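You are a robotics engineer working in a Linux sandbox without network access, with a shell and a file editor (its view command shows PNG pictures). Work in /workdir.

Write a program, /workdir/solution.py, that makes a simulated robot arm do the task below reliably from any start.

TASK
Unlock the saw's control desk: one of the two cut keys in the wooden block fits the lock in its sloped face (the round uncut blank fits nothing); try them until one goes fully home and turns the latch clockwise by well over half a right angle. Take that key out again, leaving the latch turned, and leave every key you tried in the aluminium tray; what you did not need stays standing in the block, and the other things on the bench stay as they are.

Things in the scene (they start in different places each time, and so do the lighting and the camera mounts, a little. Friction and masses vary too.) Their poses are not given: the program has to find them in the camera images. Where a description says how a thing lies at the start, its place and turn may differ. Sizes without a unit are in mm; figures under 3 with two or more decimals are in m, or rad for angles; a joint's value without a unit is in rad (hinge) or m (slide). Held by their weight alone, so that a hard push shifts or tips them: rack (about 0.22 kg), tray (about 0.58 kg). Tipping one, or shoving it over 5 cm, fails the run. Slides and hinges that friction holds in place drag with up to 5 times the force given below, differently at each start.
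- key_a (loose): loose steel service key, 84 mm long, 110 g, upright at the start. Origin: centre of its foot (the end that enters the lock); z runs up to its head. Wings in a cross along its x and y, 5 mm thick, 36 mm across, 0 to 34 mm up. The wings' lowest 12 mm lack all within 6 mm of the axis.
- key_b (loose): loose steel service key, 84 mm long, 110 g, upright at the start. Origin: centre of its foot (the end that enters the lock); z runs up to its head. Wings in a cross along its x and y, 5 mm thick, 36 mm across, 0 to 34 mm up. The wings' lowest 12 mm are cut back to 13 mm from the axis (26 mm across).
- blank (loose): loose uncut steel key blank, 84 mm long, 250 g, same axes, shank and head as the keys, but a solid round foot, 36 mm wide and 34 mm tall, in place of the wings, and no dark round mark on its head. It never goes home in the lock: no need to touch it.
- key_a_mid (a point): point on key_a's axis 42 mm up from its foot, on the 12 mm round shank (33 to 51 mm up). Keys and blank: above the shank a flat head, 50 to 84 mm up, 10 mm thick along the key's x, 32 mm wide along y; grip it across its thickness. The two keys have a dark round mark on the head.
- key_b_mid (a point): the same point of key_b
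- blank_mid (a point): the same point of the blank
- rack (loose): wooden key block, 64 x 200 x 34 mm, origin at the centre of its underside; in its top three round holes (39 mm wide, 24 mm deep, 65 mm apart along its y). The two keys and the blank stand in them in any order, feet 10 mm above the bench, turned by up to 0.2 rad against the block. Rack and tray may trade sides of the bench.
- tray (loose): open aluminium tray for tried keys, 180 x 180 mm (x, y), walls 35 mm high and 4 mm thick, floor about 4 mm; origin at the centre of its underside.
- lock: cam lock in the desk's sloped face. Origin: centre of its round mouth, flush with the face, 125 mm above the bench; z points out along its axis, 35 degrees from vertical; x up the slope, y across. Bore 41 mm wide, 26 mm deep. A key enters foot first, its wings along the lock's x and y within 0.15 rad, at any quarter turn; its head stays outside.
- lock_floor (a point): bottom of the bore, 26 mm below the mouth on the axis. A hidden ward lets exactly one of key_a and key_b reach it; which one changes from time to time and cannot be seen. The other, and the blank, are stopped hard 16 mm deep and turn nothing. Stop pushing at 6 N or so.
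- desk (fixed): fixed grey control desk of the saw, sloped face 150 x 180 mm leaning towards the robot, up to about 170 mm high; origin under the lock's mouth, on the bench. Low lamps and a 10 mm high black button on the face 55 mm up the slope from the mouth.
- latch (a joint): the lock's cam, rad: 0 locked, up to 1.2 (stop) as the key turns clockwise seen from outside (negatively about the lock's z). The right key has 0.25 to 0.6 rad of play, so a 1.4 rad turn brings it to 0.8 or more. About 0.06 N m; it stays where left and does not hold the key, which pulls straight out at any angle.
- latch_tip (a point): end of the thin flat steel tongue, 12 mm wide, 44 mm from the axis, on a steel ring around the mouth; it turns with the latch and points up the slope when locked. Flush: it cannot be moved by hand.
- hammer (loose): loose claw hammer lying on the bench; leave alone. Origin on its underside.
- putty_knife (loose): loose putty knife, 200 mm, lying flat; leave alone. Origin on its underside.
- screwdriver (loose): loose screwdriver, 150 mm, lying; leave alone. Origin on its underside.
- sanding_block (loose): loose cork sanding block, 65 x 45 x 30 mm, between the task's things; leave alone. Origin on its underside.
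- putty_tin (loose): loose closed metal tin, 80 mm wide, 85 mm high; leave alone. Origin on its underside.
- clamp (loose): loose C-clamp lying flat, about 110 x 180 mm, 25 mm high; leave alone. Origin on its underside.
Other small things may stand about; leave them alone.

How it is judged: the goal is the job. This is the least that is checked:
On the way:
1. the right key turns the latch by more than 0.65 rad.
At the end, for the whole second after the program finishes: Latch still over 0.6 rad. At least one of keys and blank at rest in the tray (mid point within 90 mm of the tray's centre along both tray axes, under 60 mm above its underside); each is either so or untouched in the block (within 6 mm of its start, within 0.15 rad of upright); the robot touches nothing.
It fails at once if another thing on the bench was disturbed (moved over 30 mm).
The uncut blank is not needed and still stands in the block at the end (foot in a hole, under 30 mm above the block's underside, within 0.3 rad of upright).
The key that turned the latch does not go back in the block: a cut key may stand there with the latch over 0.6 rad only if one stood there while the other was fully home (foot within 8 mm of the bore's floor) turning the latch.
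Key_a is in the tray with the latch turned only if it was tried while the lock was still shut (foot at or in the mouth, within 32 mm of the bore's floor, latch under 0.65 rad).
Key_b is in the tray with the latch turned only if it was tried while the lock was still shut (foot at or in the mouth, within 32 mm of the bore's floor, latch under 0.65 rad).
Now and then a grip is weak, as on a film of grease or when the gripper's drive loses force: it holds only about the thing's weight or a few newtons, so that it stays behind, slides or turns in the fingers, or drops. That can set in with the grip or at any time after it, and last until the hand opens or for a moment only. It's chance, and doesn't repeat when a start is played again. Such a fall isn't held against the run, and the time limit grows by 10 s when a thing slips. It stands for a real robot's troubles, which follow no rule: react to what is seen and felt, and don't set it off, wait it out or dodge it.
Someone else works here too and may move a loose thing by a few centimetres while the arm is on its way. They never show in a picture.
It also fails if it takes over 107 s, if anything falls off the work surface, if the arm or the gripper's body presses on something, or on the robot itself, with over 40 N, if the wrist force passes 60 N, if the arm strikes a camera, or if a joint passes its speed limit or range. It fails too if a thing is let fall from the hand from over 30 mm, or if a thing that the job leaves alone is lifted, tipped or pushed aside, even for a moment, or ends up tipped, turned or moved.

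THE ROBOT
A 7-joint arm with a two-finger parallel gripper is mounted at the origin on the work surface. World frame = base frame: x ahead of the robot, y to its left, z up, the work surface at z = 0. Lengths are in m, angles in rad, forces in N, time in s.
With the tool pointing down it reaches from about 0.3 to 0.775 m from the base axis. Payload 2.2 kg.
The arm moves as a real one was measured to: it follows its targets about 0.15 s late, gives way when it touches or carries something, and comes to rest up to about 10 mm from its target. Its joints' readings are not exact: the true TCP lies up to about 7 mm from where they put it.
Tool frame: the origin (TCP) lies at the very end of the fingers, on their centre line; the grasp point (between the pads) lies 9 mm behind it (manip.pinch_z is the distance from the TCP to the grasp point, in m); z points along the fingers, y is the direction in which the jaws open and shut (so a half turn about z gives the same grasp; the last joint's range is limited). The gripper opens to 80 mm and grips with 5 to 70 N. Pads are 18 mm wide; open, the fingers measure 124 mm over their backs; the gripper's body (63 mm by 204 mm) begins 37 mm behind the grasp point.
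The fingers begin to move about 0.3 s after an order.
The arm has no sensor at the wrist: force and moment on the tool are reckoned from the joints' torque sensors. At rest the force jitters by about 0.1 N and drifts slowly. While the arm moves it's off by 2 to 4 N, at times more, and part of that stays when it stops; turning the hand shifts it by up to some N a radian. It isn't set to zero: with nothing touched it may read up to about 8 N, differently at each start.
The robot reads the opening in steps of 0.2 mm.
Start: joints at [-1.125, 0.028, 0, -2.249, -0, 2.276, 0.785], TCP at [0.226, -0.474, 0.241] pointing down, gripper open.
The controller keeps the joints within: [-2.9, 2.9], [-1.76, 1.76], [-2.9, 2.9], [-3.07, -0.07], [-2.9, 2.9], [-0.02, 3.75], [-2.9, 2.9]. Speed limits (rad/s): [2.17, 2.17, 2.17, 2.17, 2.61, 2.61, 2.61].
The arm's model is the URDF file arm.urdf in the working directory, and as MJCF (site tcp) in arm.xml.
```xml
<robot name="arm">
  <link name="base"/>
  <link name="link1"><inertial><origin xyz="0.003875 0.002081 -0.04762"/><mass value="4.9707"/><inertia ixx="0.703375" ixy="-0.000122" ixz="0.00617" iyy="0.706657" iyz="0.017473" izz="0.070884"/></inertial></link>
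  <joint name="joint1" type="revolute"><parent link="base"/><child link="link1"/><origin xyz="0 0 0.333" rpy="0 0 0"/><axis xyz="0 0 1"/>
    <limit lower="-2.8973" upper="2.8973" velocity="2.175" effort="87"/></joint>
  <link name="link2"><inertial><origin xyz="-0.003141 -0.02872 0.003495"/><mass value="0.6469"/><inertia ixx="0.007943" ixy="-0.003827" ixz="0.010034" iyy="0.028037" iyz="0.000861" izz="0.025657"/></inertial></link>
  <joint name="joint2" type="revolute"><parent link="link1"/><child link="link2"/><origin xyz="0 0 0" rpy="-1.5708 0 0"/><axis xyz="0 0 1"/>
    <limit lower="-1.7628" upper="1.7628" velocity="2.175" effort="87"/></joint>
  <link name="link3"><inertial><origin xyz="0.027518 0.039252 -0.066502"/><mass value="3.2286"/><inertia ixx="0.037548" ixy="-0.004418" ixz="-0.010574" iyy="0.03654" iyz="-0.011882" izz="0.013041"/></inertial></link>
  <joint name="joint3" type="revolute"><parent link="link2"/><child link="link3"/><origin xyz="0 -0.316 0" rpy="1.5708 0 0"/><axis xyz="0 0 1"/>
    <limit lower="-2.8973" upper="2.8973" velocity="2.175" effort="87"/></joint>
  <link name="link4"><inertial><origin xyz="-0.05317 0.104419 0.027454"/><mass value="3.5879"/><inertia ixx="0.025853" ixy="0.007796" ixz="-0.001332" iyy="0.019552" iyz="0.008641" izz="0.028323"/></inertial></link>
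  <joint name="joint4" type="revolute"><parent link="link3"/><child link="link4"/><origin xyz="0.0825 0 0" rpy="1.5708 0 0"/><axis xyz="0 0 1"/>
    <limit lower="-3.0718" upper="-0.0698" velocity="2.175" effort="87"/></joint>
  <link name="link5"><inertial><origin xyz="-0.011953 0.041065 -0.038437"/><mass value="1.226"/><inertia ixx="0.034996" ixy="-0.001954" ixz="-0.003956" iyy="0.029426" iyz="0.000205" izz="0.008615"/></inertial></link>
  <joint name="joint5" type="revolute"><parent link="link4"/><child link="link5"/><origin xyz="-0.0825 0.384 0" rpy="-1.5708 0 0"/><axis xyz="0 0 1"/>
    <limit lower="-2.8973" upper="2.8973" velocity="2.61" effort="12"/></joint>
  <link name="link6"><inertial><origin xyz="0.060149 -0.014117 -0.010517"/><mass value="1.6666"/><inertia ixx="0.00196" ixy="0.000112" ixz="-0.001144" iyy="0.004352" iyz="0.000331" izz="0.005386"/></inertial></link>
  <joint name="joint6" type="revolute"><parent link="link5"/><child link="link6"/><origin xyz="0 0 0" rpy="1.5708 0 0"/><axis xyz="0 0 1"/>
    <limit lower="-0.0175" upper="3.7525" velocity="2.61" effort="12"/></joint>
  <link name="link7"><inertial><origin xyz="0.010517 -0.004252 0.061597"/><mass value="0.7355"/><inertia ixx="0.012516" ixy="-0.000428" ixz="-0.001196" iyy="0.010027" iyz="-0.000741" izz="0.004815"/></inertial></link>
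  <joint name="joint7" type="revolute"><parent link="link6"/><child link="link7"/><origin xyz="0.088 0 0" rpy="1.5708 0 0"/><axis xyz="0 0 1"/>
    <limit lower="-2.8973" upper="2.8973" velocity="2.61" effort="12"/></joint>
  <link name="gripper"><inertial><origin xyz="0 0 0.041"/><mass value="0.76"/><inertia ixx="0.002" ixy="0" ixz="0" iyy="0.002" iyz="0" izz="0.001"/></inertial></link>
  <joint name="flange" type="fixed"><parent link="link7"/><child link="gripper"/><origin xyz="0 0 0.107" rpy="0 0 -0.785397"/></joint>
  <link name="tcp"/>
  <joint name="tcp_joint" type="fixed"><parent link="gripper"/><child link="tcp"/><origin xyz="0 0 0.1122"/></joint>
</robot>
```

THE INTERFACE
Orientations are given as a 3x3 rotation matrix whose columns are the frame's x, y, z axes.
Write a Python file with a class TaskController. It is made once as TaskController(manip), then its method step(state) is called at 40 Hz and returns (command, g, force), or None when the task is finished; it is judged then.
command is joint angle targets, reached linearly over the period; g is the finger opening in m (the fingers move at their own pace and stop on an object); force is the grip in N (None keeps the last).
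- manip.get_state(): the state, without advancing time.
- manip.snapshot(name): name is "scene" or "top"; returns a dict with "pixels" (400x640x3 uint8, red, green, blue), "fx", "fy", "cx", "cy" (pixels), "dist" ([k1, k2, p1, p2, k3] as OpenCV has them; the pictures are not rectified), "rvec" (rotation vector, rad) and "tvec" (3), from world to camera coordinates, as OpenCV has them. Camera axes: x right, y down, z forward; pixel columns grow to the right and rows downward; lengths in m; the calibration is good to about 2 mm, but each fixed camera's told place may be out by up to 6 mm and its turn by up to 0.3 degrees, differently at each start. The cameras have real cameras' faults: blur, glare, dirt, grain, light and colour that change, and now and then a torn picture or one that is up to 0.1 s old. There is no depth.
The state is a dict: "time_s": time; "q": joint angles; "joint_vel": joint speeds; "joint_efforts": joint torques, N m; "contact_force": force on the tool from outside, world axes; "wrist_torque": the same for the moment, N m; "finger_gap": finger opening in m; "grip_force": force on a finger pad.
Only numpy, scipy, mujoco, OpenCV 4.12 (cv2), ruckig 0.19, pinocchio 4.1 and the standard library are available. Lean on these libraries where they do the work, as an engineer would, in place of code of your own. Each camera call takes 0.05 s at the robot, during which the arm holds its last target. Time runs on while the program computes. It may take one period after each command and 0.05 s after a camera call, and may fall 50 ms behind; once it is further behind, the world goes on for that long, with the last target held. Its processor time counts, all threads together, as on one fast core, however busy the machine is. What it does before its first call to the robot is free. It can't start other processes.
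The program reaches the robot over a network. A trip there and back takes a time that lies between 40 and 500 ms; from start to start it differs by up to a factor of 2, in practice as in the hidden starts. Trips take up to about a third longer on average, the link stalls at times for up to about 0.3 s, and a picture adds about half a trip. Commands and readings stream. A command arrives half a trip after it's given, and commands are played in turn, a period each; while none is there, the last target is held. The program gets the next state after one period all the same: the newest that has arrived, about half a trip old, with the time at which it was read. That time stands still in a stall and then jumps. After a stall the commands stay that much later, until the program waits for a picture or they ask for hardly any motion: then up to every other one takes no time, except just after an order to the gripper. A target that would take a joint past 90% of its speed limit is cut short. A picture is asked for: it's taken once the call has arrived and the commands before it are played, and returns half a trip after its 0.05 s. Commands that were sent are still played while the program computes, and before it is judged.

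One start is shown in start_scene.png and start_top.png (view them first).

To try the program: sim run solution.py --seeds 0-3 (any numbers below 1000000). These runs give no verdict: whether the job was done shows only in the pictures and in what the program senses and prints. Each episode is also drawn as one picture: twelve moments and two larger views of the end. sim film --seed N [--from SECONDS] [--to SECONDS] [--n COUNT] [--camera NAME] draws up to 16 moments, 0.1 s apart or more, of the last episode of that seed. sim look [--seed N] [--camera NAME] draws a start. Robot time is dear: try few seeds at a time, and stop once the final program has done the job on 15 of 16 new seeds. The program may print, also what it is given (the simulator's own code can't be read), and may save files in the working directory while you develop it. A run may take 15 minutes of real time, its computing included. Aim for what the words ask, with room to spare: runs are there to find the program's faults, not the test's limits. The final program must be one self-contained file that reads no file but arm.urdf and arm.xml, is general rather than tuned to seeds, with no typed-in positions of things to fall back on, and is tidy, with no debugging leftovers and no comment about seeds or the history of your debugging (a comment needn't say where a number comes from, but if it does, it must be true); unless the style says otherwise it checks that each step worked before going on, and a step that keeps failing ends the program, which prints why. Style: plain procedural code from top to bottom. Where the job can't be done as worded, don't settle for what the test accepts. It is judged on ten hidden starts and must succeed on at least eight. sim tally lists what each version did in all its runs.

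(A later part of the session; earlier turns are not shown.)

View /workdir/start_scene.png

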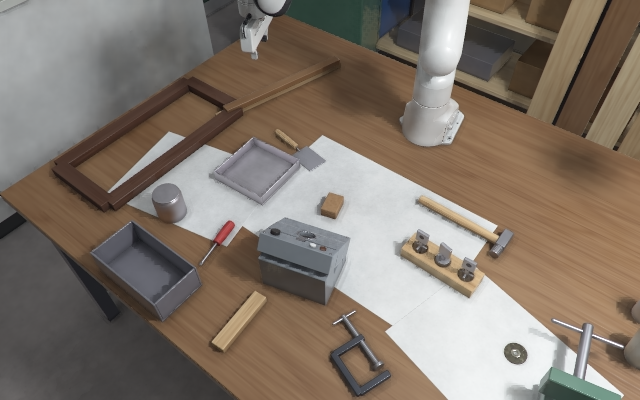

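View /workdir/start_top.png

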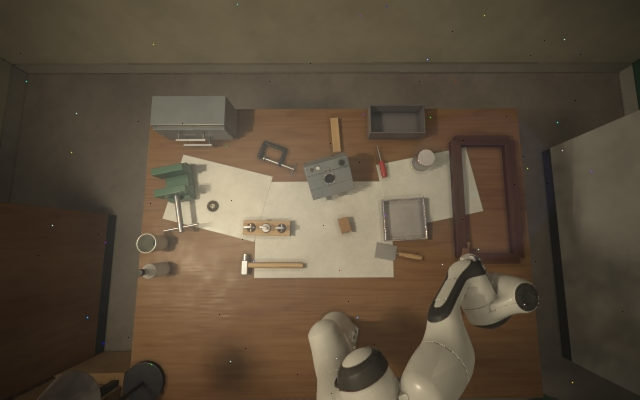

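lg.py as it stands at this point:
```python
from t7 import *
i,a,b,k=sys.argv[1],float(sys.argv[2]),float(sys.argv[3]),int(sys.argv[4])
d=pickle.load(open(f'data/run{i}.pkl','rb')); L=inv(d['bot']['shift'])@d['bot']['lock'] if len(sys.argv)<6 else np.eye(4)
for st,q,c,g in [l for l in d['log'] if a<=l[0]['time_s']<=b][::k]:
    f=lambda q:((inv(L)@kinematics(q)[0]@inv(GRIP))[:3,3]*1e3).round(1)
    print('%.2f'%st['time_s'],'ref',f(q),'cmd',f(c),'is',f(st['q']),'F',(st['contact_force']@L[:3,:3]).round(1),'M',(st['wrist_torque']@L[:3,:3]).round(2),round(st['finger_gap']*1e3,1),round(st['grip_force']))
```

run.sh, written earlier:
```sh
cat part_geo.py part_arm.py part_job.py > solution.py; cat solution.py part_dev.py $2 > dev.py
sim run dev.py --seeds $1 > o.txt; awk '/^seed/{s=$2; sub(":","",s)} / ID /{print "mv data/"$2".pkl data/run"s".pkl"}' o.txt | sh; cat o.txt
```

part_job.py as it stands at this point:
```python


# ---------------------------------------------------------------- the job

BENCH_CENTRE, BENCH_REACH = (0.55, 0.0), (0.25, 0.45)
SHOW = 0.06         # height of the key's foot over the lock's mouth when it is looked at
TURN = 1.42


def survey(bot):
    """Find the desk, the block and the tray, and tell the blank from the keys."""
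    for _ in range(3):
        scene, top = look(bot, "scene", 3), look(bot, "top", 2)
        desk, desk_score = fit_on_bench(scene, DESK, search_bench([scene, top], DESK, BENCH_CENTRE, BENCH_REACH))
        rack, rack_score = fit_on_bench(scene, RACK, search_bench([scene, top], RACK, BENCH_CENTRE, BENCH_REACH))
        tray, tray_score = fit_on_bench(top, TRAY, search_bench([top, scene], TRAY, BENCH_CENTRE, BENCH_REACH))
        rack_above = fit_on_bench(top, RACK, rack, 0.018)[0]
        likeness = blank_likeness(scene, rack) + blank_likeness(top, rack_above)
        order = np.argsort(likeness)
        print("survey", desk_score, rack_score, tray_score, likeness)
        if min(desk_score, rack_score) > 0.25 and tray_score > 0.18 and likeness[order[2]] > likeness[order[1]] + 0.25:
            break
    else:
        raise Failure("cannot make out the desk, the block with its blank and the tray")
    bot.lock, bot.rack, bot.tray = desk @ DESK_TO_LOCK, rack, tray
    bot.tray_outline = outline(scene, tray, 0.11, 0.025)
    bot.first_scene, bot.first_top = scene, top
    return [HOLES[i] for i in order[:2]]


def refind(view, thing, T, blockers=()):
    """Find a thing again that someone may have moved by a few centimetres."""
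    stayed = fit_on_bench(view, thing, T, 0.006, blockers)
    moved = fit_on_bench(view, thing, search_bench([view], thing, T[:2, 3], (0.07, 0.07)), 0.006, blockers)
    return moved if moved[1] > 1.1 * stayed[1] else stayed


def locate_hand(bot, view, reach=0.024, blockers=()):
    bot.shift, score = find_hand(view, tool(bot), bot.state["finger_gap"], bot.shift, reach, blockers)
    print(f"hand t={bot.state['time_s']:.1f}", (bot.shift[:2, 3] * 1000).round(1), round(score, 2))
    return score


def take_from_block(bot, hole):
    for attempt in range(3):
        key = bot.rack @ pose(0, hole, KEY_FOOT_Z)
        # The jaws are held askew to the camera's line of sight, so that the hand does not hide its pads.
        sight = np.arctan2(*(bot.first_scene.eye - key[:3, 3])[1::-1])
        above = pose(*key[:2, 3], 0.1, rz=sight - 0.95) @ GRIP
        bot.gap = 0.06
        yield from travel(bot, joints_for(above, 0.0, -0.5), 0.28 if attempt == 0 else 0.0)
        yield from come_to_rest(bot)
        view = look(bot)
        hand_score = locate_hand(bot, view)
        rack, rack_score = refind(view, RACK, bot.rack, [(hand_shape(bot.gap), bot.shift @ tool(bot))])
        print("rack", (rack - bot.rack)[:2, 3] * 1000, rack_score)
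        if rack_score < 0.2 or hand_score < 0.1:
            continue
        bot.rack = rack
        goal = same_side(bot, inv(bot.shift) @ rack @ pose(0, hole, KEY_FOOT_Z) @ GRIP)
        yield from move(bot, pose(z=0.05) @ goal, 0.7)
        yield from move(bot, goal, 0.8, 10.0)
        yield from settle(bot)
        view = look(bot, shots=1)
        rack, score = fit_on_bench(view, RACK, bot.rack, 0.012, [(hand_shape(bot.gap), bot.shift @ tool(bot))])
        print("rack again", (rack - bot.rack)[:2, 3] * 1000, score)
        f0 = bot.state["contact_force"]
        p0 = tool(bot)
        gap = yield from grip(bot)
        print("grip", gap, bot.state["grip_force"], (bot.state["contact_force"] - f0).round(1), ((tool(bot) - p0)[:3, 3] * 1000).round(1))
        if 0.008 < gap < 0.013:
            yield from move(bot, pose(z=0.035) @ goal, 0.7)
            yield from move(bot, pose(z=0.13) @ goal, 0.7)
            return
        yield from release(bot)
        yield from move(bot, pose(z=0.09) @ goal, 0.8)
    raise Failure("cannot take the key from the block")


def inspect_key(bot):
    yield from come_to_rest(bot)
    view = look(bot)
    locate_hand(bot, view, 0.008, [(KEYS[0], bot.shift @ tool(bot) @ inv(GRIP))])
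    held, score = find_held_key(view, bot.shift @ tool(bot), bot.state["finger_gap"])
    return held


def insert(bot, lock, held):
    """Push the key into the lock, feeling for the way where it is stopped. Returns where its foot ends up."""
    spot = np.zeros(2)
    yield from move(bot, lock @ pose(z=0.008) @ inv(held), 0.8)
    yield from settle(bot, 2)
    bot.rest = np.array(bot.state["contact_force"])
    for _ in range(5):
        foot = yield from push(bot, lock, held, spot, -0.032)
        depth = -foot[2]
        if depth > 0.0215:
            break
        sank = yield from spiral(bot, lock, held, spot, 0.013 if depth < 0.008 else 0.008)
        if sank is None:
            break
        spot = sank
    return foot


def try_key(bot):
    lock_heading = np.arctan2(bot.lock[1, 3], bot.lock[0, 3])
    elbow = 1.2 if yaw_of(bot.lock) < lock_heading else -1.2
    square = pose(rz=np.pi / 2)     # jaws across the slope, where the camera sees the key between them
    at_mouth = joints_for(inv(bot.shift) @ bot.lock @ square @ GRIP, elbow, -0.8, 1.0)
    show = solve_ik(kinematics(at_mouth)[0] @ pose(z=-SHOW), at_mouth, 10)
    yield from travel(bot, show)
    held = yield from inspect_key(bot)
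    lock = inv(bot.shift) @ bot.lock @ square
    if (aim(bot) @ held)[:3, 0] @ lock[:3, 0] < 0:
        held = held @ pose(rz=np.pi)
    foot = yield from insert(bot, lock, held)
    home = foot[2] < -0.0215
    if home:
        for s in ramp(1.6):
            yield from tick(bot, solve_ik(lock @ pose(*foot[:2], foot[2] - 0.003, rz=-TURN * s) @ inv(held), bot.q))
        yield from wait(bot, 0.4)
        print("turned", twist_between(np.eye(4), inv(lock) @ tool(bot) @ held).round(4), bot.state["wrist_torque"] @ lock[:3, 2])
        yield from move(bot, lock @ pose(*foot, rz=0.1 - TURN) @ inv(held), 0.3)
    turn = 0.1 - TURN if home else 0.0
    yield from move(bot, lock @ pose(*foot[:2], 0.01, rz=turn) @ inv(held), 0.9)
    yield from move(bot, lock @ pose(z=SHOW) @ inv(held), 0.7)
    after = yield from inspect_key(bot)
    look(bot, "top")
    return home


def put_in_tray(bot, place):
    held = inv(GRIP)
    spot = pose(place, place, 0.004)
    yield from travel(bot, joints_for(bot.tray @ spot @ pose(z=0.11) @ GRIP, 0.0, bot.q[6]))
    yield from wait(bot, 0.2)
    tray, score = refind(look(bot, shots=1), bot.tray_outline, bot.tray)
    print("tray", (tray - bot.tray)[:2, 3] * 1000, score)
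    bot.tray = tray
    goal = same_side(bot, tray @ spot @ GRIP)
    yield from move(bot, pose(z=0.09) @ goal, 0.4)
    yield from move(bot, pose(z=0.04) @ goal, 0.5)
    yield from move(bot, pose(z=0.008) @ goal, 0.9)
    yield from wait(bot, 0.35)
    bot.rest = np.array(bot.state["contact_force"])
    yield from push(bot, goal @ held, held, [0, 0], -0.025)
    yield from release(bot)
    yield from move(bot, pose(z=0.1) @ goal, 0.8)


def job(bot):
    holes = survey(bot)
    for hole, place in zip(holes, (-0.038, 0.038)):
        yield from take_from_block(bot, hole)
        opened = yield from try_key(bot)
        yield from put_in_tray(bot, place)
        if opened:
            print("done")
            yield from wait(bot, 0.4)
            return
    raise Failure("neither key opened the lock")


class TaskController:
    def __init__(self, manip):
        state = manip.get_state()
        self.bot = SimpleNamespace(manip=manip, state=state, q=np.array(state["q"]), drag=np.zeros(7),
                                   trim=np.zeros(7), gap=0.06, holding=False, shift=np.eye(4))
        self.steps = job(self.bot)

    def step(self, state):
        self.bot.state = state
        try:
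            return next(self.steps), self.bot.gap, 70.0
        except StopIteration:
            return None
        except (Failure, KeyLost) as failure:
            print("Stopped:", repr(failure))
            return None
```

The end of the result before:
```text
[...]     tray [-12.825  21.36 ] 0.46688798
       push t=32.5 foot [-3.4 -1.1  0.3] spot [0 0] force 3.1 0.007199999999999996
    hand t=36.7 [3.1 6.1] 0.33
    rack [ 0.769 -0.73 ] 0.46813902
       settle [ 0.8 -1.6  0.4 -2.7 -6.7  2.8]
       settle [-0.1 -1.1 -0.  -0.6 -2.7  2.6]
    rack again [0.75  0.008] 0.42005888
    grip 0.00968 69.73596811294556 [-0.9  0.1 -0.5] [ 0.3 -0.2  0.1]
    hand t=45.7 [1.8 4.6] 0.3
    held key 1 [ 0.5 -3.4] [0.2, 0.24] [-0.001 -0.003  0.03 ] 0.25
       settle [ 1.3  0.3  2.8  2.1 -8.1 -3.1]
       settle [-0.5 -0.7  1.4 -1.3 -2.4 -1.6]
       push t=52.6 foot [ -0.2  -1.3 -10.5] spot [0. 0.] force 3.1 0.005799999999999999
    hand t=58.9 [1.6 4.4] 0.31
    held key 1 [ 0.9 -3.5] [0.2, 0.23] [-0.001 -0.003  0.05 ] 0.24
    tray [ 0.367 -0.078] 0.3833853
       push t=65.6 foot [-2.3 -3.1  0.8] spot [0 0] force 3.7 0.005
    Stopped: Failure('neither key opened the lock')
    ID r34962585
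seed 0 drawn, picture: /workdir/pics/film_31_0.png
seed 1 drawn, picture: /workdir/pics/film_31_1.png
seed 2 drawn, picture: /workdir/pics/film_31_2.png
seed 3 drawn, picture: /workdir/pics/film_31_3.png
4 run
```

```bash
cd /workdir; python lg.py 2 48.8 54.6 6; echo; python lg.py 3 48.5 56 8; echo;  python lg.py 1 17.5 28 14
```

```text
48.80 ref [2.9 0.3 1.2] cmd [ 9.9  1.1 -2. ] is [ 3.  -0.7  6.2] F [-3.  -0.7 -2.8] M [-0.14  0.93  0.19] 9.7 70
48.95 ref [ 2.9  0.3 -0.7] cmd [ 9.9  1.1 -4. ] is [ 2.9 -0.6  4.3] F [-3.3  0.  -2.2] M [-0.11  0.92  0.22] 9.7 70
49.10 ref [ 2.9  0.3 -2.4] cmd [ 9.9  1.1 -5.6] is [ 3.  -0.6  2.6] F [-3.8  0.  -2. ] M [-0.11  0.89  0.26] 9.7 70
49.25 ref [ 2.9  0.3 -4.2] cmd [ 9.9  1.1 -7.4] is [ 3.  -0.7  0.8] F [-3.9 -0.1 -2.5] M [-0.13  0.9   0.27] 9.7 70
49.40 ref [ 2.9  0.3 -5.9] cmd [ 9.9  1.  -9.2] is [ 3.  -0.6 -0.9] F [-3.8 -0.6 -3. ] M [-0.15  0.91  0.25] 9.7 70
49.55 ref [ 2.9  0.3 -7.7] cmd [  9.9   1.  -11. ] is [ 3.  -0.6 -2.7] F [-3.9 -0.4 -2.9] M [-0.16  0.89  0.25] 9.7 70
49.70 ref [ 2.9  0.3 -9.4] cmd [  9.9   1.  -12.7] is [ 3.  -0.6 -4.4] F [-3.6  0.2 -2.7] M [-0.15  0.91  0.24] 9.7 70
49.85 ref [  2.9   0.3 -11.2] cmd [  9.9   1.  -14.5] is [ 3.  -0.6 -6.2] F [-4.2  0.6 -2.8] M [-0.18  0.89  0.28] 9.7 70
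50.00 ref [  2.9   0.3 -12.9] cmd [  9.9   1.  -16.2] is [ 3.  -0.6 -7.9] F [-3.5 -0.1 -2.2] M [-0.12  0.91  0.23] 9.7 70
50.15 ref [  2.9   0.3 -14.6] cmd [  9.9   1.  -18. ] is [ 3.  -0.6 -9.6] F [-3.7 -0.1 -2.1] M [-0.1   0.9   0.25] 9.7 70
50.30 ref [  2.9   0.3 -16.4] cmd [  9.9   1.  -19.7] is [  3.   -0.6 -11.4] F [-3.7  0.4 -2. ] M [-0.12  0.9   0.25] 9.7 70
50.45 ref [  2.9   0.3 -17.2] cmd [  9.9   1.  -20.6] is [  3.1  -0.3 -12.2] F [-4.2 -0.2  4.9] M [-0.27  1.08  0.19] 9.7 70
50.60 ref [  2.9   0.3 -17.2] cmd [  9.9   1.  -20.6] is [  3.4  -0.1 -12.2] F [-4.5 -0.3  5. ] M [-0.29  1.11  0.21] 9.7 70
50.75 ref [  2.    1.3 -16.7] cmd [  7.8   1.1 -16.1] is [  3.6   0.1 -12.2] F [-4.3 -0.4  5. ] M [-0.29  1.12  0.2 ] 9.7 70
50.90 ref [  1.1  -0.  -16.7] cmd [  5.9  -0.8 -12.8] is [  3.6   0.1 -12.2] F [-4.2 -0.2  5.2] M [-0.29  1.13  0.2 ] 9.7 70
51.05 ref [  2.1  -1.9 -16.7] cmd [  8.   -2.7 -13.1] is [  3.7   0.3 -12.2] F [-3.9 -0.3  4.8] M [-0.31  1.06  0.19] 9.7 70
51.20 ref [  4.8  -1.9 -16.7] cmd [ 11.2  -1.2 -17. ] is [  3.7  -0.  -12.2] F [-4.   1.9  2.7] M [0.13 0.96 0.25] 9.7 70
51.35 ref [  6.2   0.9 -16.7] cmd [ 12.7   2.1 -17.9] is [  4.7  -1.4 -12.2] F [-5.3  1.4  5. ] M [-0.01  1.13  0.29] 9.7 70
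51.50 ref [  4.6   3.7 -16.7] cmd [ 10.6   4.6 -16.8] is [  5.7  -1.5 -12.1] F [-6.  -1.7  7.9] M [-0.64  1.68  0.16] 9.7 70
51.64 ref [  1.3   4.2 -16.7] cmd [  6.6   3.4 -12.9] is [  5.7  -0.9 -12.1] F [-5.5 -2.3  7.6] M [-0.72  1.56  0.13] 9.7 70
51.80 ref [ -1.2   2.2 -16.7] cmd [  3.5   1.1 -11.3] is [  5.2   3.  -12.1] F [-4.  -1.2  1.1] M [-0.2   0.81  0.27] 9.7 70
51.95 ref [ -1.8  -1.  -16.7] cmd [  2.8  -2.5 -11.5] is [  3.8   4.3 -12.3] F [-2.9  0.4  2.2] M [-0.    0.66  0.24] 9.7 70
52.10 ref [ -0.2  -3.9 -16.7] cmd [  5.8  -5.3 -12.2] is [  2.8   3.  -12.4] F [-2.   1.3  2.7] M [0.09 0.73 0.19] 9.7 70
52.24 ref [  2.8  -5.2 -16.7] cmd [  9.2  -5.3 -14.8] is [  2.5   0.5 -12.4] F [-2.5  2.   3.5] M [0.16 0.93 0.17] 9.7 70
52.40 ref [  6.   -4.6 -16.7] cmd [ 12.4  -3.7 -18.1] is [  3.2  -2.6 -12.3] F [-4.   1.2  3.9] M [0.1  1.08 0.22] 9.7 70
52.55 ref [  8.4  -2.3 -16.7] cmd [ 14.9  -1.  -18.3] is [  5.2  -3.8 -12.1] F [-4.2  0.5  5.8] M [-0.07  1.19  0.21] 9.7 70
52.70 ref [  9.2   0.9 -16.7] cmd [ 15.8   2.4 -17.8] is [  5.7  -3.5 -12. ] F [-7.6 -1.8  8.5] M [-0.52  1.91  0.23] 9.7 70
52.85 ref [  8.2   4.1 -16.7] cmd [ 14.8   5.5 -17.5] is [  5.8  -2.8 -12. ] F [-8.7 -3.1  7.3] M [-0.65  2.01  0.25] 9.7 70
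53.00 ref [  5.9   6.4 -16.7] cmd [ 11.8   7.2 -15.9] is [  5.7  -0.5 -12. ] F [-6.9 -3.9  6.8] M [-0.61  1.7   0.19] 9.7 70
53.15 ref [  2.8   7.3 -16.7] cmd [  8.4   6.8 -13.4] is [  5.6   2.9 -12. ] F [-4.4 -1.   1. ] M [-0.26  0.93  0.26] 9.7 70
53.30 ref [ -0.5   6.7 -16.7] cmd [  4.4   5.7 -11.1] is [  5.4   4.2 -12.2] F [-5.8 -4.7  7.3] M [-1.09  1.2   0.22] 9.7 70
53.45 ref [ -3.1   4.7 -16.7] cmd [  1.6   3.5 -11. ] is [  4.7   4.6 -12.2] F [-4.  -1.4  1.6] M [-0.42  0.71  0.27] 9.7 70
53.60 ref [ -4.6   1.8 -16.7] cmd [ -0.1   0.4 -11.3] is [  3.3   5.3 -12.3] F [-3.7 -0.1  0.6] M [-0.21  0.62  0.31] 9.7 70
53.75 ref [ -4.7  -1.5 -16.7] cmd [ -0.2  -3.1 -11.6] is [  1.2   4.7 -12.5] F [-3.1  0.6  2.3] M [0.04 0.64 0.27] 9.7 70
53.90 ref [ -3.7  -4.  -16.7] cmd [  1.9  -5.5 -11.9] is [ -1.5   1.5 -13.5] F [-3.8  0.2 -1.6] M [-0.07  0.9   0.27] 9.7 70
54.05 ref [ -1.1  -2.3 -16.1] cmd [  5.7  -2.9 -12.7] is [ -3.1  -2.7 -14.8] F [-3.4  1.  -1.5] M [0.36 0.94 0.21] 9.7 70
54.20 ref [  2.3  -0.1 -15.4] cmd [  9.2  -0.6 -11.9] is [ -2.9  -2.7 -14.6] F [-3.9  0.2 -1.6] M [0.28 0.99 0.22] 9.7 70
54.35 ref [  2.9   0.3 -14.7] cmd [ 8.4 -0.8 -9.4] is [  0.5  -1.3 -13.8] F [-3.4 -1.5 -2.3] M [-0.11  0.92  0.22] 9.7 70
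54.50 ref [  3.    0.3 -11.2] cmd [ 7.7 -0.5 -4.1] is [  0.8   0.9 -13.6] F [-5.3 -1.4 -2.2] M [-0.16  1.48  0.21] 9.7 70

48.50 ref [-0.6 -0.2  0.2] cmd [ 7.4 -2.  -1. ] is [-0.9 -0.1  3.4] F [-0.5  0.4 -1.9] M [0.06 1.08 0.01] 9.7 70
48.70 ref [-0.6 -0.2 -1.6] cmd [ 7.4 -2.  -2.8] is [-0.5 -0.1  3.5] F [-0.6  0.5 -1.6] M [0.05 1.07 0.01] 9.7 70
48.90 ref [-0.6 -0.2 -2.5] cmd [ 7.4 -2.  -3.7] is [0.2 0.1 2.5] F [-0.8  1.  -1.2] M [0.08 1.08 0.03] 9.7 70
49.10 ref [-0.6 -0.2 -3.6] cmd [ 7.5 -2.  -4.8] is [ 0.2 -0.2  1.4] F [-0.4  0.4 -1.7] M [0.05 1.06 0.01] 9.7 70
49.29 ref [-0.6 -0.2 -4.6] cmd [ 7.5 -2.  -5.8] is [ 0.3 -0.   0.4] F [-0.5 -0.  -1.3] M [ 0.02  1.06 -0.01] 9.7 70
49.50 ref [-0.6 -0.2 -5.6] cmd [ 7.5 -2.  -6.8] is [ 0.3 -0.2 -0.6] F [ 0.2  0.  -0.8] M [0.02 1.   0.01] 9.7 70
49.70 ref [-0.6 -0.2 -6.6] cmd [ 7.5 -2.  -7.8] is [ 0.3 -0.3 -1.6] F [ 0.2 -0.  -0.8] M [ 0.02  0.98 -0.  ] 9.7 70
49.90 ref [-0.6 -0.2 -7.6] cmd [ 7.5 -2.  -8.8] is [ 0.3 -0.4 -2.6] F [ 0.2 -0.5 -0.9] M [-0.01  1.   -0.02] 9.7 70
50.10 ref [-0.6 -0.2 -8.6] cmd [ 7.5 -2.  -9.8] is [ 0.4 -0.3 -3.6] F [ 0.  -0.6 -1. ] M [-0.01  1.01 -0.03] 9.7 70
50.30 ref [-0.6 -0.2 -9.6] cmd [  7.6  -2.  -10.7] is [ 0.4 -0.4 -4.6] F [-0.4 -0.4 -1.1] M [-0.01  1.05 -0.01] 9.7 70
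50.50 ref [ -0.6  -0.2 -10.5] cmd [  7.6  -2.  -11.7] is [ 0.4 -0.4 -5.5] F [-0.2 -0.5 -1. ] M [-0.02  1.03 -0.02] 9.7 70
50.69 ref [ -0.6  -0.2 -11.5] cmd [  7.6  -2.  -12.6] is [ 0.4 -0.4 -6.5] F [-0.4 -0.  -1.3] M [ 0.02  1.05 -0.01] 9.7 70
50.90 ref [ -0.6  -0.2 -12.5] cmd [  7.6  -2.  -13.6] is [ 0.4 -0.4 -7.5] F [-0.8 -0.  -1.1] M [ 0.02  1.07 -0.01] 9.7 70
51.10 ref [ -0.6  -0.2 -13.4] cmd [  7.6  -2.  -14.6] is [ 0.5 -0.4 -8.4] F [-0.3 -0.1 -0.9] M [ 0.02  1.02 -0.01] 9.7 70
51.30 ref [ -0.6  -0.2 -14.3] cmd [  7.6  -2.  -15.5] is [ 0.5 -0.4 -9.3] F [-0.5  0.1 -1.2] M [0.02 1.06 0.  ] 9.7 70
51.50 ref [ -0.6  -0.2 -15.3] cmd [  7.6  -2.  -16.4] is [  0.5  -0.4 -10.3] F [-0.8  0.4 -1.1] M [0.03 1.08 0.  ] 9.7 70
51.70 ref [ -0.6  -0.2 -16.2] cmd [  7.7  -1.9 -17.4] is [  0.5  -0.4 -11.2] F [-1.6  0.  -1.2] M [ 0.02  1.13 -0.02] 9.7 70
51.90 ref [ -0.6  -0.2 -17.1] cmd [  7.7  -1.9 -18.3] is [  0.5  -0.4 -12.1] F [-1.5  0.2 -1.5] M [ 0.03  1.13 -0.01] 9.7 70
52.10 ref [ -0.6  -0.2 -18. ] cmd [  7.7  -1.9 -19.2] is [  0.5  -0.4 -13. ] F [-1.   0.3 -1.4] M [0.03 1.1  0.  ] 9.7 70
52.30 ref [ -0.6  -0.2 -18.7] cmd [  7.7  -1.9 -19.8] is [  0.6  -0.5 -13.7] F [-1.6  1.  -0.1] M [0.12 1.2  0.01] 9.7 70
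52.50 ref [ -0.6  -0.2 -19. ] cmd [  7.7  -1.9 -20.1] is [  0.7  -0.5 -13.8] F [-1.7  1.1  0.8] M [0.13 1.22 0.01] 9.7 70
52.70 ref [ -1.7   0.7 -18.3] cmd [  4.6   0.3 -13. ] is [  0.7  -0.5 -13.8] F [-2.   1.   1.2] M [0.13 1.23 0.  ] 9.7 70
52.90 ref [ -2.2  -1.6 -18.3] cmd [  5.2  -2.7 -15.7] is [  0.7  -0.4 -13.9] F [-2.1  0.7  1.7] M [ 0.09  1.28 -0.  ] 9.7 70
53.10 ref [  0.8  -2.6 -18.3] cmd [  8.4  -4.6 -17.2] is [  0.6  -0.5 -13.9] F [-1.6  1.5  2.1] M [0.23 1.11 0.01] 9.7 70
53.30 ref [  2.6   0.9 -18.3] cmd [  9.6  -0.2 -13.4] is [  1.5  -2.3 -13.6] F [-2.4  1.3  1.7] M [0.12 1.26 0.03] 9.7 70
53.50 ref [ -0.5   3.7 -18.3] cmd [  5.3   4.  -11. ] is [  6.2  -1.  -13.5] F [-2.2 -0.2 -1.5] M [-0.03  1.23 -0.02] 9.7 70
53.70 ref [ -4.4   2.1 -18.3] cmd [  2.    2.5 -12.5] is [  6.2   3.3 -13.7] F [-1.  -0.1  0.4] M [-0.01  0.99 -0.02] 9.7 70
53.89 ref [ -5.2  -2.1 -18.3] cmd [  2.4  -3.3 -15.8] is [ -0.3   4.6 -15.2] F [ 1.   0.6 -1.5] M [ 0.11  0.28 -0.02] 9.7 70
54.09 ref [ -2.3  -5.3 -18.3] cmd [  5.3  -7.5 -17.2] is [ -0.3   0.8 -14.8] F [ 2.9  0.9 -0.1] M [ 0.2   0.17 -0.01] 9.7 70
54.30 ref [  2.   -5.3 -18.3] cmd [  9.7  -7.7 -17.1] is [  0.2  -0.2 -15.5] F [0.3 1.5 0.5] M [ 0.56  0.97 -0.04] 9.7 70
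54.50 ref [  5.1  -2.3 -18.3] cmd [ 13.1  -4.4 -14.7] is [  2.2  -0.1 -15.6] F [-0.3  1.8 -0.2] M [ 0.58  1.12 -0.02] 9.7 70
54.70 ref [  5.4   2.  -18.3] cmd [ 11.9   1.5 -11.9] is [  5.4   0.1 -15.2] F [-1.7  0.5  0.7] M [0.18 1.34 0.02] 9.7 70
54.90 ref [  2.9   5.5 -18.3] cmd [  8.7   5.9 -10.9] is [  5.7   1.6 -15.4] F [-4.7 -1.4 -0.7] M [-0.25  2.03 -0.04] 9.7 70
55.10 ref [ -1.3   6.8 -18.3] cmd [  4.4   7.3 -10.9] is [  5.3   4.5 -15.1] F [-1.4 -0.4 -0.8] M [-0.03  1.19 -0.03] 9.7 70
55.30 ref [ -5.4   5.3 -18.3] cmd [  0.6   6.  -12. ] is [  3.6   5.4 -15. ] F [ 0.1 -1.3 -0.4] M [-0.22  0.95 -0.03] 9.7 70
55.50 ref [ -8.    1.8 -18.3] cmd [ -1.3   2.  -13.7] is [ -0.    5.4 -15.5] F [-0.2 -0.7 -0.3] M [-0.14  0.69 -0.01] 9.7 70
55.70 ref [ -8.2  -2.6 -18.3] cmd [ -0.5  -4.1 -16.4] is [ -0.2   3.7 -15.4] F [1.9 0.9 0.2] M [ 0.23  0.19 -0.03] 9.7 70
55.90 ref [ -6.3  -3.9 -18.1] cmd [  1.3  -5.2 -14.4] is [ -0.4  -0.3 -15.4] F [3.1 2.7 1.8] M [ 0.7 -0.1  0. ] 9.7 70

17.50 ref [-0.6  0.  -2.4] cmd [ 7.4 -1.4 -3.7] is [0.1 0.3 2.6] F [-1.1  1.5  0.2] M [0.02 0.96 0.1 ] 9.7 69
17.85 ref [-0.6  0.  -4.2] cmd [ 7.5 -1.4 -5.4] is [0.2 0.5 0.8] F [-0.5  2.6  0.4] M [0.05 0.93 0.2 ] 9.7 69
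18.20 ref [-0.6  0.  -5.9] cmd [ 7.5 -1.4 -7.1] is [ 0.3  0.4 -0.9] F [-0.6  1.9  0.8] M [0.01 0.92 0.14] 9.7 69
18.55 ref [-0.6  0.  -7.6] cmd [ 7.5 -1.4 -8.8] is [ 0.3  0.3 -2.6] F [-1.   1.6  1.2] M [-0.    0.88  0.11] 9.7 69
18.90 ref [-0.6  0.  -9.3] cmd [  7.5  -1.4 -10.5] is [ 0.3  0.3 -4.3] F [-0.6  0.8  0.8] M [0.01 0.9  0.06] 9.7 69
19.23 ref [ -0.6   0.  -10.8] cmd [  7.5  -1.4 -12.1] is [ 0.4  0.2 -5.8] F [-0.6  0.1  0.8] M [-0.02  0.9   0.01] 9.7 69
19.60 ref [ -0.6   0.  -12.5] cmd [  7.5  -1.4 -13.8] is [ 0.4  0.2 -7.5] F [-0.4 -0.1  0.4] M [-0.02  0.93 -0.01] 9.7 69
19.95 ref [ -0.6   0.  -14.2] cmd [  7.6  -1.3 -15.4] is [ 0.4  0.2 -9.2] F [-1.  -0.3  0.5] M [-0.02  0.94 -0.05] 9.7 69
20.30 ref [ -0.6   0.  -15.8] cmd [  7.6  -1.3 -17. ] is [  0.4   0.1 -10.8] F [-1.6 -0.2  0.1] M [-0.01  0.98 -0.05] 9.7 69
20.65 ref [ -0.6   0.  -17.3] cmd [  7.6  -1.3 -18.6] is [  0.5   0.1 -12.3] F [-0.9 -0.8  0.1] M [-0.03  0.96 -0.08] 9.7 69
21.00 ref [ -0.6   0.  -18.9] cmd [  7.6  -1.3 -20.1] is [  0.5   0.1 -13.9] F [-1.  -0.7  0.4] M [-0.03  0.95 -0.07] 9.7 69
21.35 ref [ -0.6   0.  -20.4] cmd [  7.6  -1.3 -21.6] is [  0.5   0.  -15.4] F [-0.9 -0.7  0.1] M [-0.03  0.96 -0.07] 9.7 69
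21.70 ref [ -0.6   0.  -21.9] cmd [  7.6  -1.3 -23.2] is [  0.5   0.  -16.9] F [-0.7 -0.4  0.7] M [-0.04  0.93 -0.04] 9.7 69
22.04 ref [ -0.6   0.  -23.4] cmd [  7.7  -1.3 -24.6] is [  0.6  -0.  -18.4] F [-0.8 -0.   0.3] M [-0.02  0.95 -0.01] 9.7 69
22.39 ref [ -0.6   0.  -24.9] cmd [  7.7  -1.3 -26.1] is [  0.6  -0.1 -19.9] F [-0.3  0.2  0.5] M [-0.01  0.92  0.02] 9.7 69
22.75 ref [ -0.6   0.  -26.4] cmd [  7.7  -1.3 -27.6] is [  0.6  -0.1 -21.4] F [-0.3  0.7  0.7] M [-0.    0.91  0.06] 9.7 69
23.09 ref [ -0.6   0.  -27.8] cmd [  7.7  -1.3 -29. ] is [  0.6  -0.1 -22.8] F [0.1 1.8 1.2] M [0.01 0.85 0.15] 9.7 69
23.45 ref [ -0.6   0.  -29.3] cmd [  7.7  -1.3 -30.5] is [  0.6  -0.1 -24.3] F [0.4 1.6 0.9] M [0.02 0.88 0.14] 9.7 69
23.80 ref [ -0.6   0.  -30.7] cmd [  7.7  -1.2 -31.9] is [  0.7  -0.1 -25.7] F [0.4 1.6 0.5] M [0.02 0.91 0.15] 9.7 69
24.15 ref [ -0.6   0.  -32.1] cmd [  7.7  -1.2 -33.2] is [  0.7  -0.1 -27.1] F [-0.1  1.8  2.7] M [0.13 1.   0.14] 9.7 69
24.50 ref [ -0.6   0.  -33.5] cmd [  7.7  -1.2 -34.6] is [  0.8  -0.2 -27.1] F [-0.4  2.1  2.7] M [0.12 1.03 0.15] 9.7 69
24.85 ref [  0.8  -0.2 -30.1] cmd [  8.5  -0.8 -25.4] is [  0.9  -0.2 -27.1] F [-0.7  2.3  5.9] M [0.22 1.17 0.15] 9.7 69
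25.19 ref [  0.9  -0.1 -30.1] cmd [  8.9  -0.9 -25.1] is [  1.9  -0.1 -27. ] F [0.6 1.8 1.3] M [-0.01  0.88  0.19] 9.7 69
25.55 ref [  0.9   0.1 -30.1] cmd [  9.   -0.8 -25.1] is [  2.1  -0.6 -27. ] F [-0.9  0.7  1.1] M [0.17 1.06 0.02] 9.7 69
25.90 ref [  1.1   0.2 -30.1] cmd [  9.1  -0.8 -25.1] is [  3.9  -1.1 -27. ] F [-1.8  1.9  2.5] M [-0.04  0.92  0.25] 9.7 70
26.25 ref [  1.1   0.2 -30.1] cmd [  9.1  -0.9 -25. ] is [  3.1  -1.3 -27. ] F [-1.2 -0.3  1.6] M [-0.02  0.95  0.2 ] 9.7 69
26.60 ref [  1.1   0.2 -30.1] cmd [  9.1  -0.9 -25. ] is [  2.8  -0.7 -27. ] F [-3.4 -1.1  3.5] M [-0.09  1.39  0.16] 9.7 69
26.95 ref [  1.1   0.2 -27.1] cmd [  5.7   1.4 -18.3] is [  2.8  -0.6 -27. ] F [-3.9 -1.4  4.6] M [-0.12  1.57  0.18] 9.7 69
27.30 ref [  1.1   0.2 -16.8] cmd [ 6.1  0.  -7.5] is [  2.5  -0.9 -26.7] F [-3.4 -1.2 -4. ] M [ 0.22  1.25 -0.17] 9.7 69
27.65 ref [1.1 0.2 2.2] cmd [ 5.8 -0.1 11.4] is [  3.1  -0.9 -19.3] F [-2.9 -0.7 -1.1] M [ 0.16  1.12 -0.16] 9.7 69
28.00 ref [1.1 0.2 9.2] cmd [ 5.4  0.2 18.3] is [ 6.3 -2.1  3.2] F [-1.3 -1.  -0.4] M [-0.03  1.03 -0.07] 9.7 69
```

```bash
cd /workdir; python - <<'E'
s=open('part_arm.py').read()
a=s.index('def push(')
s=s[:a]+'''def foot_in(bot, frame, held):
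    return (inv(frame) @ tool(bot) @ held)[:3, 3]


def steer_foot(bot, frame, held, x, y, z, turn=0.0):
    yield from tick(bot, solve_ik(frame @ pose(x, y, z, rz=turn) @ inv(held), bot.q))


def push(bot, frame, held, spot, end):
    """Move the held key's foot down the frame's z at spot (x, y) until it is stopped or gets to end.

    The target never leads the foot by much, so that the arm's own spring limits the force."""
    level = (inv(frame) @ aim(bot) @ held)[2, 3]
    lead, track = 0.005, []
    for count in range(400):
        foot, now = foot_in(bot, frame, held), bot.state["time_s"]
        force = (bot.state["contact_force"] - bot.rest) @ frame[:3, 2]
        track.append((now, foot[2]))
        earlier = [z for t, z in track if t < now - 0.25]
        if foot[2] < end:
            break
        if count > 20 and earlier and earlier[-1] - foot[2] < 0.0004:
            if force > 3.5 or lead > 0.009:
                break
            lead += 0.0002
        if foot[2] > 0.002:
            aside = frame[:3, :2] @ (spot - foot[:2])
            bot.trim = bot.trim + 1.3 * PERIOD * np.linalg.pinv(kinematics(bot.q)[1])[:, :3] @ aside
        level = max(level - 0.02 * PERIOD, min(level, foot[2] - lead))
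        yield from steer_foot(bot, frame, held, *spot, level)
    print(f"   push t={bot.state['time_s']:.1f} foot", (foot * 1000).round(1), "spot", (np.array(spot) * 1000).round(1), "force", force.round(1), round(lead, 4))
    return foot


def feel_around(bot, frame, held, spot, pitch, radius):
    """Slide the lightly pressed foot round spot in a widening spiral that gives way to the walls it meets.

    Returns the best spot to push at next, whether the foot sank there, and how far it could range."""
    top = foot_in(bot, frame, held)[2]
    centre, angle, r, track = np.array(spot), 0.0, 0.0, []
    while angle < 2 * np.pi * (radius / pitch + 0.9):
        angle += PERIOD * min(6.0, 0.024 / max(r, 1e-6))
        r = min(radius, 0.002 * angle, 0.001 + pitch * angle / (2 * np.pi))
        foot = foot_in(bot, frame, held)
        if foot[2] < top - 0.002:
            print("   sank", (foot * 1000).round(1), round(r, 4))
            return foot[:2], True, np.inf
        track.append(foot[:2])
        force = (bot.state["contact_force"] - bot.rest) @ frame[:3, :2]
        centre += 0.001 * PERIOD * force * max(0, 1 - 2.0 / (norm(force) + 1e-9))
        yield from steer_foot(bot, frame, held, *(centre + r * np.array([np.cos(angle), np.sin(angle)])), top - 0.0045)
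    middle, ranged = cv2.minEnclosingCircle(np.float32(track) * 1000)
    print("   felt", np.round(middle, 1), round(ranged, 1), (centre * 1000).round(1))
    return np.array(middle) / 1000, False, ranged / 1000
'''
open('part_arm.py','w').write(s)
s=open('part_job.py').read()
a=s.index('def insert('); b=s.index('def try_key')
s=s[:a]+'''def insert(bot, lock, held):
    """Push the key into the lock, feeling for the way where it is stopped. Returns where its foot ends up."""
    spot = np.zeros(2)
    yield from move(bot, lock @ pose(z=0.013) @ inv(held), 0.7)
    yield from wait(bot, 0.35)
    bot.rest = np.array(bot.state["contact_force"])
    foot = yield from push(bot, lock, held, spot, -0.032)
    for _ in range(4):
        depth = -foot[2]
        if depth > 0.0215:
            yield from feel_around(bot, lock, held, spot, 0.007, 0.006)  # DEV
            break
        pitch, radius = (0.003, 0.011) if depth < 0.008 else (0.007, 0.0065)
        spot, sank, ranged = yield from feel_around(bot, lock, held, spot, pitch, radius)
        if not sank:
            yield from move(bot, lock @ pose(*spot, foot[2] - 0.003) @ inv(held), 0.3)
        foot = yield from push(bot, lock, held, spot, -0.032)
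        if ranged < 0.004 and 0.013 < depth and -foot[2] < depth + 0.002:
            break
    return foot


'''+s[b:]
s=s.replace('''    foot = yield from insert(bot, lock, held)
''','''    foot = yield from insert(bot, lock, held)
    bot.__dict__[f"dev{bot.state['time_s']:.0f}"] = np.array([lock, held])
''').replace("held, [0, 0], -0.025)","held, np.zeros(2), -0.025)")
open('part_job.py','w').write(s)
E
sh run.sh 2-7 | grep -v -e settle -e 'rack ' -e survey -e drawn
```

```text
seed 2: ran (74.68 s, 2.49 s of it while the program computed)
  peaks (forces smoothed over 0.04 s; joint_speed as a share of its limit): {'wrist_N': 14.17, 'joint_speed': 0.65}; upsets: ['tray was moved 19 mm at 26.1 s']
  printed:
    hand t=4.6 [-2.3  6.4] 0.29
    grip 0.00968 69.82987403869629 [-0.2 -0.2 -0.4] [0.2 0.1 0.1]
    hand t=13.2 [-0.4  8.9] 0.26
    held key 0 [ 3.5 -1.1] [0.24, 0.2] [-0.002 -0.001  0.08 ] 0.23
       push t=17.2 foot [  0.2   0.9 -16.7] spot [0. 0.] force 10.1 0.005
       felt [1.2 1.9] 2.8 [-0.5  3.8]
       push t=20.8 foot [  1.7   0.9 -16.8] spot [1.2 1.9] force 7.2 0.005
    hand t=23.3 [-0.5  9. ] 0.27
    held key 0 [ 2.9 -1.8] [0.24, 0.2] [ 0.005 -0.002 -0.04 ] 0.25
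    tray [17.1   -8.442] 0.33372796
       push t=29.8 foot [0.7 1.9 0.4] spot [0. 0.] force 4.1 0.005
    hand t=34.1 [-1.4  7.5] 0.27
    grip 0.049104 0.0 [0.2 0.2 0. ] [ 0. -0. -0.]
    hand t=41.3 [-2.1  7.9] 0.28
    grip 0.00968 69.7315764427185 [ 0.   0.1 -0.5] [ 0.1 -0.   0. ]
    hand t=49.8 [-3.4  8.5] 0.27
    held key 1 [3.  1.6] [0.17, 0.2] [-0.004  0.002  0.11 ] 0.2
       push t=53.5 foot [  0.6   0.1 -13.9] spot [0. 0.] force 7.9 0.005
       sank [ -1.    5.2 -16. ] 0.0065
       push t=56.7 foot [ -0.8   5.7 -27.6] spot [-1.   5.2] force 12.0 0.005
       felt [-0.1  4.7] 3.6 [-2.4  7.1]
    turned [ 0.003  0.002 -0.028 -0.    -0.006 -1.398] 0.24268704595385698
    hand t=64.5 [-2.6  8.9] 0.28
    held key 1 [ 3.3 -0.2] [0.19, 0.22] [ 0.005 -0.    -0.05 ] 0.23
    tray [0. 0.] 0.26189563
       push t=71.0 foot [-0.3  1.1  0.5] spot [0. 0.] force 5.6 0.005
    done
    ID r34966051
seed 3: ran (68.31 s, 2.12 s of it while the program computed)
  peaks (forces smoothed over 0.04 s; joint_speed as a share of its limit): {'wrist_N': 13.64, 'joint_speed': 0.64}; upsets: ['tray was moved 25 mm at 26.6 s']
  printed:
    hand t=4.8 [2. 5.] 0.34
    grip 0.00968 69.85706090927124 [ 0.1  0.3 -1. ] [ 0.3 -0.1  0.1]
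    hand t=13.9 [1.9 4.2] 0.3
    held key 0 [-1.4 -3. ] [0.25, 0.22] [-0.002 -0.003  0.01 ] 0.25
       push t=17.7 foot [  0.1  -0.2 -14.8] spot [0. 0.] force 9.2 0.005
       felt [ 0.7 -0.7] 1.3 [3.8 0.7]
       push t=21.2 foot [  0.  -1. -15.] spot [ 0.7 -0.7] force 11.3 0.005
    hand t=24.0 [2.2 4.4] 0.3
    held key 0 [-1.9 -3.4] [0.24, 0.21] [-0.003 -0.003  0.01 ] 0.24
    tray [-12.825  21.36 ] 0.46623665
       push t=30.9 foot [-0.4 -0.   0.4] spot [0. 0.] force 3.7 0.0052
    hand t=35.2 [3. 6.] 0.34
    grip 0.00968 69.77692008018494 [ 0.2  0.4 -0.2] [ 0.2 -0.2  0.1]
    hand t=44.2 [1.9 4.6] 0.3
    held key 1 [ 0.5 -3.6] [0.2, 0.25] [-0.001 -0.004  0.03 ] 0.25
       push t=47.7 foot [  0.2   0.1 -10.7] spot [0. 0.] force 8.7 0.005
       sank [  0.7  -6.3 -12.8] 0.0065
       push t=49.9 foot [  0.7  -6.  -23.9] spot [ 0.7 -6.3] force 11.0 0.005
       felt [ 1.2 -4.8] 1.7 [ 1.1 -3.7]
    turned [ 0.002 -0.004 -0.024  0.011  0.    -1.403] 0.20385312344890608
    hand t=57.8 [2.2 4.8] 0.28
    held key 1 [-0.8 -4. ] [0.18, 0.23] [-0.002 -0.004  0.04 ] 0.24
    tray [ 0.367 -0.078] 0.38213474
       push t=64.6 foot [ 0.  -0.6  0.8] spot [0. 0.] force 3.8 0.0076
    done
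    ID r34962585
seed 4: ran (37.21 s, 1.43 s of it while the program computed)
  peaks (forces smoothed over 0.04 s; joint_speed as a share of its limit): {'wrist_N': 12.94, 'joint_speed': 0.65}
  printed:
    hand t=4.8 [-7.6 -0.6] 0.33
    grip 0.00968 69.57157015800476 [ 0.  -0.5 -0.7] [ 0.2 -0.   0. ]
    hand t=13.9 [-6.9  0. ] 0.33
    held key 1 [ 1.  -1.2] [0.17, 0.2] [-0.001 -0.001  0.05 ] 0.2
       push t=18.5 foot [  0.3   0.2 -25.2] spot [0. 0.] force 7.6 0.005
       felt [-0.6 -0.6] 3.0 [0.4 1.7]
    turned [ 0.004 -0.002 -0.025  0.003 -0.006 -1.39 ] 0.5595893196485107
    hand t=26.4 [-7.4  0. ] 0.33
    held key 1 [ 0.5 -1.2] [0.21, 0.24] [-0.002 -0.001  0.05 ] 0.24
    tray [-0.374 -0.025] 0.48573968
       push t=33.5 foot [0.1 0.7 0.3] spot [0. 0.] force 4.2 0.005
    done
    ID r30326248
seed 5: ran (67.82 s, 2.09 s of it while the program computed)
  peaks (forces smoothed over 0.04 s; joint_speed as a share of its limit): {'wrist_N': 11.65, 'joint_speed': 0.73}
  printed:
    hand t=4.8 [-0.1  0.5] 0.36
    grip 0.00968 69.71578359603882 [-0.6 -0.2 -0.3] [ 0.2 -0.1  0.1]
    hand t=14.0 [-2.5 -1.8] 0.35
    held key 1 [ 3.8 -0.9] [0.2, 0.26] [ 0.005 -0.001 -0.03 ] 0.27
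       push t=18.5 foot [  0.1  -0.1 -16.1] spot [0. 0.] force 5.0 0.005
       felt [-1.1 -0.3] 3.1 [-1.3 -0. ]
       push t=22.1 foot [ -1.6  -0.5 -16.2] spot [-1.1 -0.3] force 6.0 0.005
    hand t=24.8 [-2.3 -1.6] 0.35
    held key 1 [ 4.1 -0.9] [0.2, 0.26] [ 0.006 -0.001 -0.04 ] 0.26
    tray [0. 0.] 0.49441138
       push t=31.7 foot [-0.3 -0.   0. ] spot [0. 0.] force 3.5 0.005
    hand t=36.1 [1. 1.] 0.33
    grip 0.00968 69.55272316932678 [-0.1 -0.3 -0.6] [ 0.7 -0.3  0.2]
    hand t=44.6 [-2.1 -1.5] 0.36
    held key 0 [ 3.5 -2.6] [0.23, 0.19] [ 0.005 -0.003 -0.07 ] 0.24
       push t=49.2 foot [  0.3   0.1 -25. ] spot [0. 0.] force 8.7 0.005
       felt [-0.9  0.8] 3.1 [-1.8  3. ]
    turned [ 0.003 -0.002 -0.025  0.    -0.003 -1.401] 0.9006154676215902
    hand t=57.3 [-2.1 -1.5] 0.35
    held key 0 [ 4.5 -1.4] [0.25, 0.21] [ 0.006 -0.002 -0.05 ] 0.26
    tray [0. 0.] 0.40441325
       push t=64.1 foot [-0.1 -0.5  0.4] spot [0. 0.] force 4.1 0.005
    done
    ID r36314626
seed 6: ran (67.68 s, 2.12 s of it while the program computed)
  peaks (forces smoothed over 0.04 s; joint_speed as a share of its limit): {'wrist_N': 13.66, 'joint_speed': 0.65}
  printed:
    hand t=5.0 [-0.1  0.4] 0.28
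    grip 0.00968 69.94211554527283 [ 0.  -0.2 -0. ] [0.2 0.1 0.1]
    hand t=13.9 [1.5 1.2] 0.34
    held key 1 [1.5 2.9] [0.15, 0.18] [ 0.005  0.003 -0.09 ] 0.21
       push t=17.8 foot [  0.4   0.1 -15.8] spot [0. 0.] force 7.7 0.005
       felt [-0.2 -0.1] 3.5 [0.3 2.3]
       push t=21.3 foot [ -0.4  -1.3 -15.8] spot [-0.2 -0.1] force 6.4 0.005
    hand t=24.0 [1.  1.1] 0.34
    held key 1 [1.6 4.5] [0.16, 0.19] [ 0.003  0.005 -0.05 ] 0.22
    tray [0.375 0.013] 0.4422711
       push t=30.7 foot [-0.1  1.9  3.7] spot [0. 0.] force 4.4 0.005
    hand t=35.3 [ 1.1 -0.4] 0.25
    grip 0.00968 69.3573796749115 [-0.4 -0.1  0.4] [ 0.6 -0.2  0. ]
    hand t=44.3 [1.  0.8] 0.34
    held key 0 [3.3 0. ] [0.22, 0.17] [ 0.005  0.    -0.04 ] 0.24
       push t=48.9 foot [  0.2   0.4 -26.7] spot [0. 0.] force 11.3 0.005
       felt [-1.1  1.4] 3.0 [0.4 4.2]
    turned [ 0.002 -0.002 -0.027 -0.001  0.    -1.405] -0.22683119897438836
    hand t=56.8 [1.  1.4] 0.33
    held key 0 [ 2.5 -0.5] [0.21, 0.16] [ 0.004 -0.    -0.03 ] 0.22
    tray [-0.389  0.361] 0.27818573
       push t=64.0 foot [ 0.   0.6 -0.6] spot [0. 0.] force 3.9 0.005
    done
    ID r32537715
seed 7: ran (71.28 s, 2.19 s of it while the program computed)
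  peaks (forces smoothed over 0.04 s; joint_speed as a share of its limit): {'wrist_N': 14.19, 'joint_speed': 0.65}
  printed:
    hand t=5.2 [-7.   2.5] 0.25
    grip 0.00968 69.88101124763489 [-0.3 -0.5 -0.6] [0.3 0.  0.2]
    hand t=14.6 [-7.2  4. ] 0.35
    held key 0 [ 0.5 -2.5] [0.23, 0.19] [-0.001 -0.003  0.03 ] 0.23
       push t=18.9 foot [  0.3  -0.1 -15.5] spot [0. 0.] force 8.0 0.005
       felt [-1.2 -0.7] 4.0 [-3.3  1.6]
       push t=22.5 foot [ -2.4  -3.3 -15.5] spot [-1.2 -0.7] force 6.3 0.005
    hand t=25.3 [-7.1  4.1] 0.34
    held key 0 [ 0.5 -2.8] [0.25, 0.2] [-0.001 -0.003  0.03 ] 0.24
    tray [0. 0.] 0.5707874
       push t=32.8 foot [ 0.4  0.2 -0.4] spot [0. 0.] force 4.1 0.005
    hand t=37.6 [-6.8  2.3] 0.25
    grip 0.00968 69.60632085800171 [-0.  -0.3 -0.7] [ 0.2 -0.1  0. ]
    hand t=47.0 [-6.8  4.2] 0.34
    held key 1 [ 0.6 -2.9] [0.18, 0.22] [-0.    -0.003  0.03 ] 0.22
       push t=52.0 foot [  0.2   0.2 -25.4] spot [0. 0.] force 12.9 0.005
       felt [-1.  -1.2] 3.5 [-1.2  1.3]
    turned [ 0.003 -0.003 -0.026  0.    -0.005 -1.397] 0.4412209827025587
    hand t=60.0 [-7.   4.4] 0.35
    held key 1 [ 0.6 -3.1] [0.18, 0.22] [-0.    -0.003  0.02 ] 0.22
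    tray [0. 0.] 0.4870911
       push t=67.5 foot [ 0.1  0.5 -0.4] spot [0. 0.] force 4.2 0.005
    done
    ID r34442443
6 run
```

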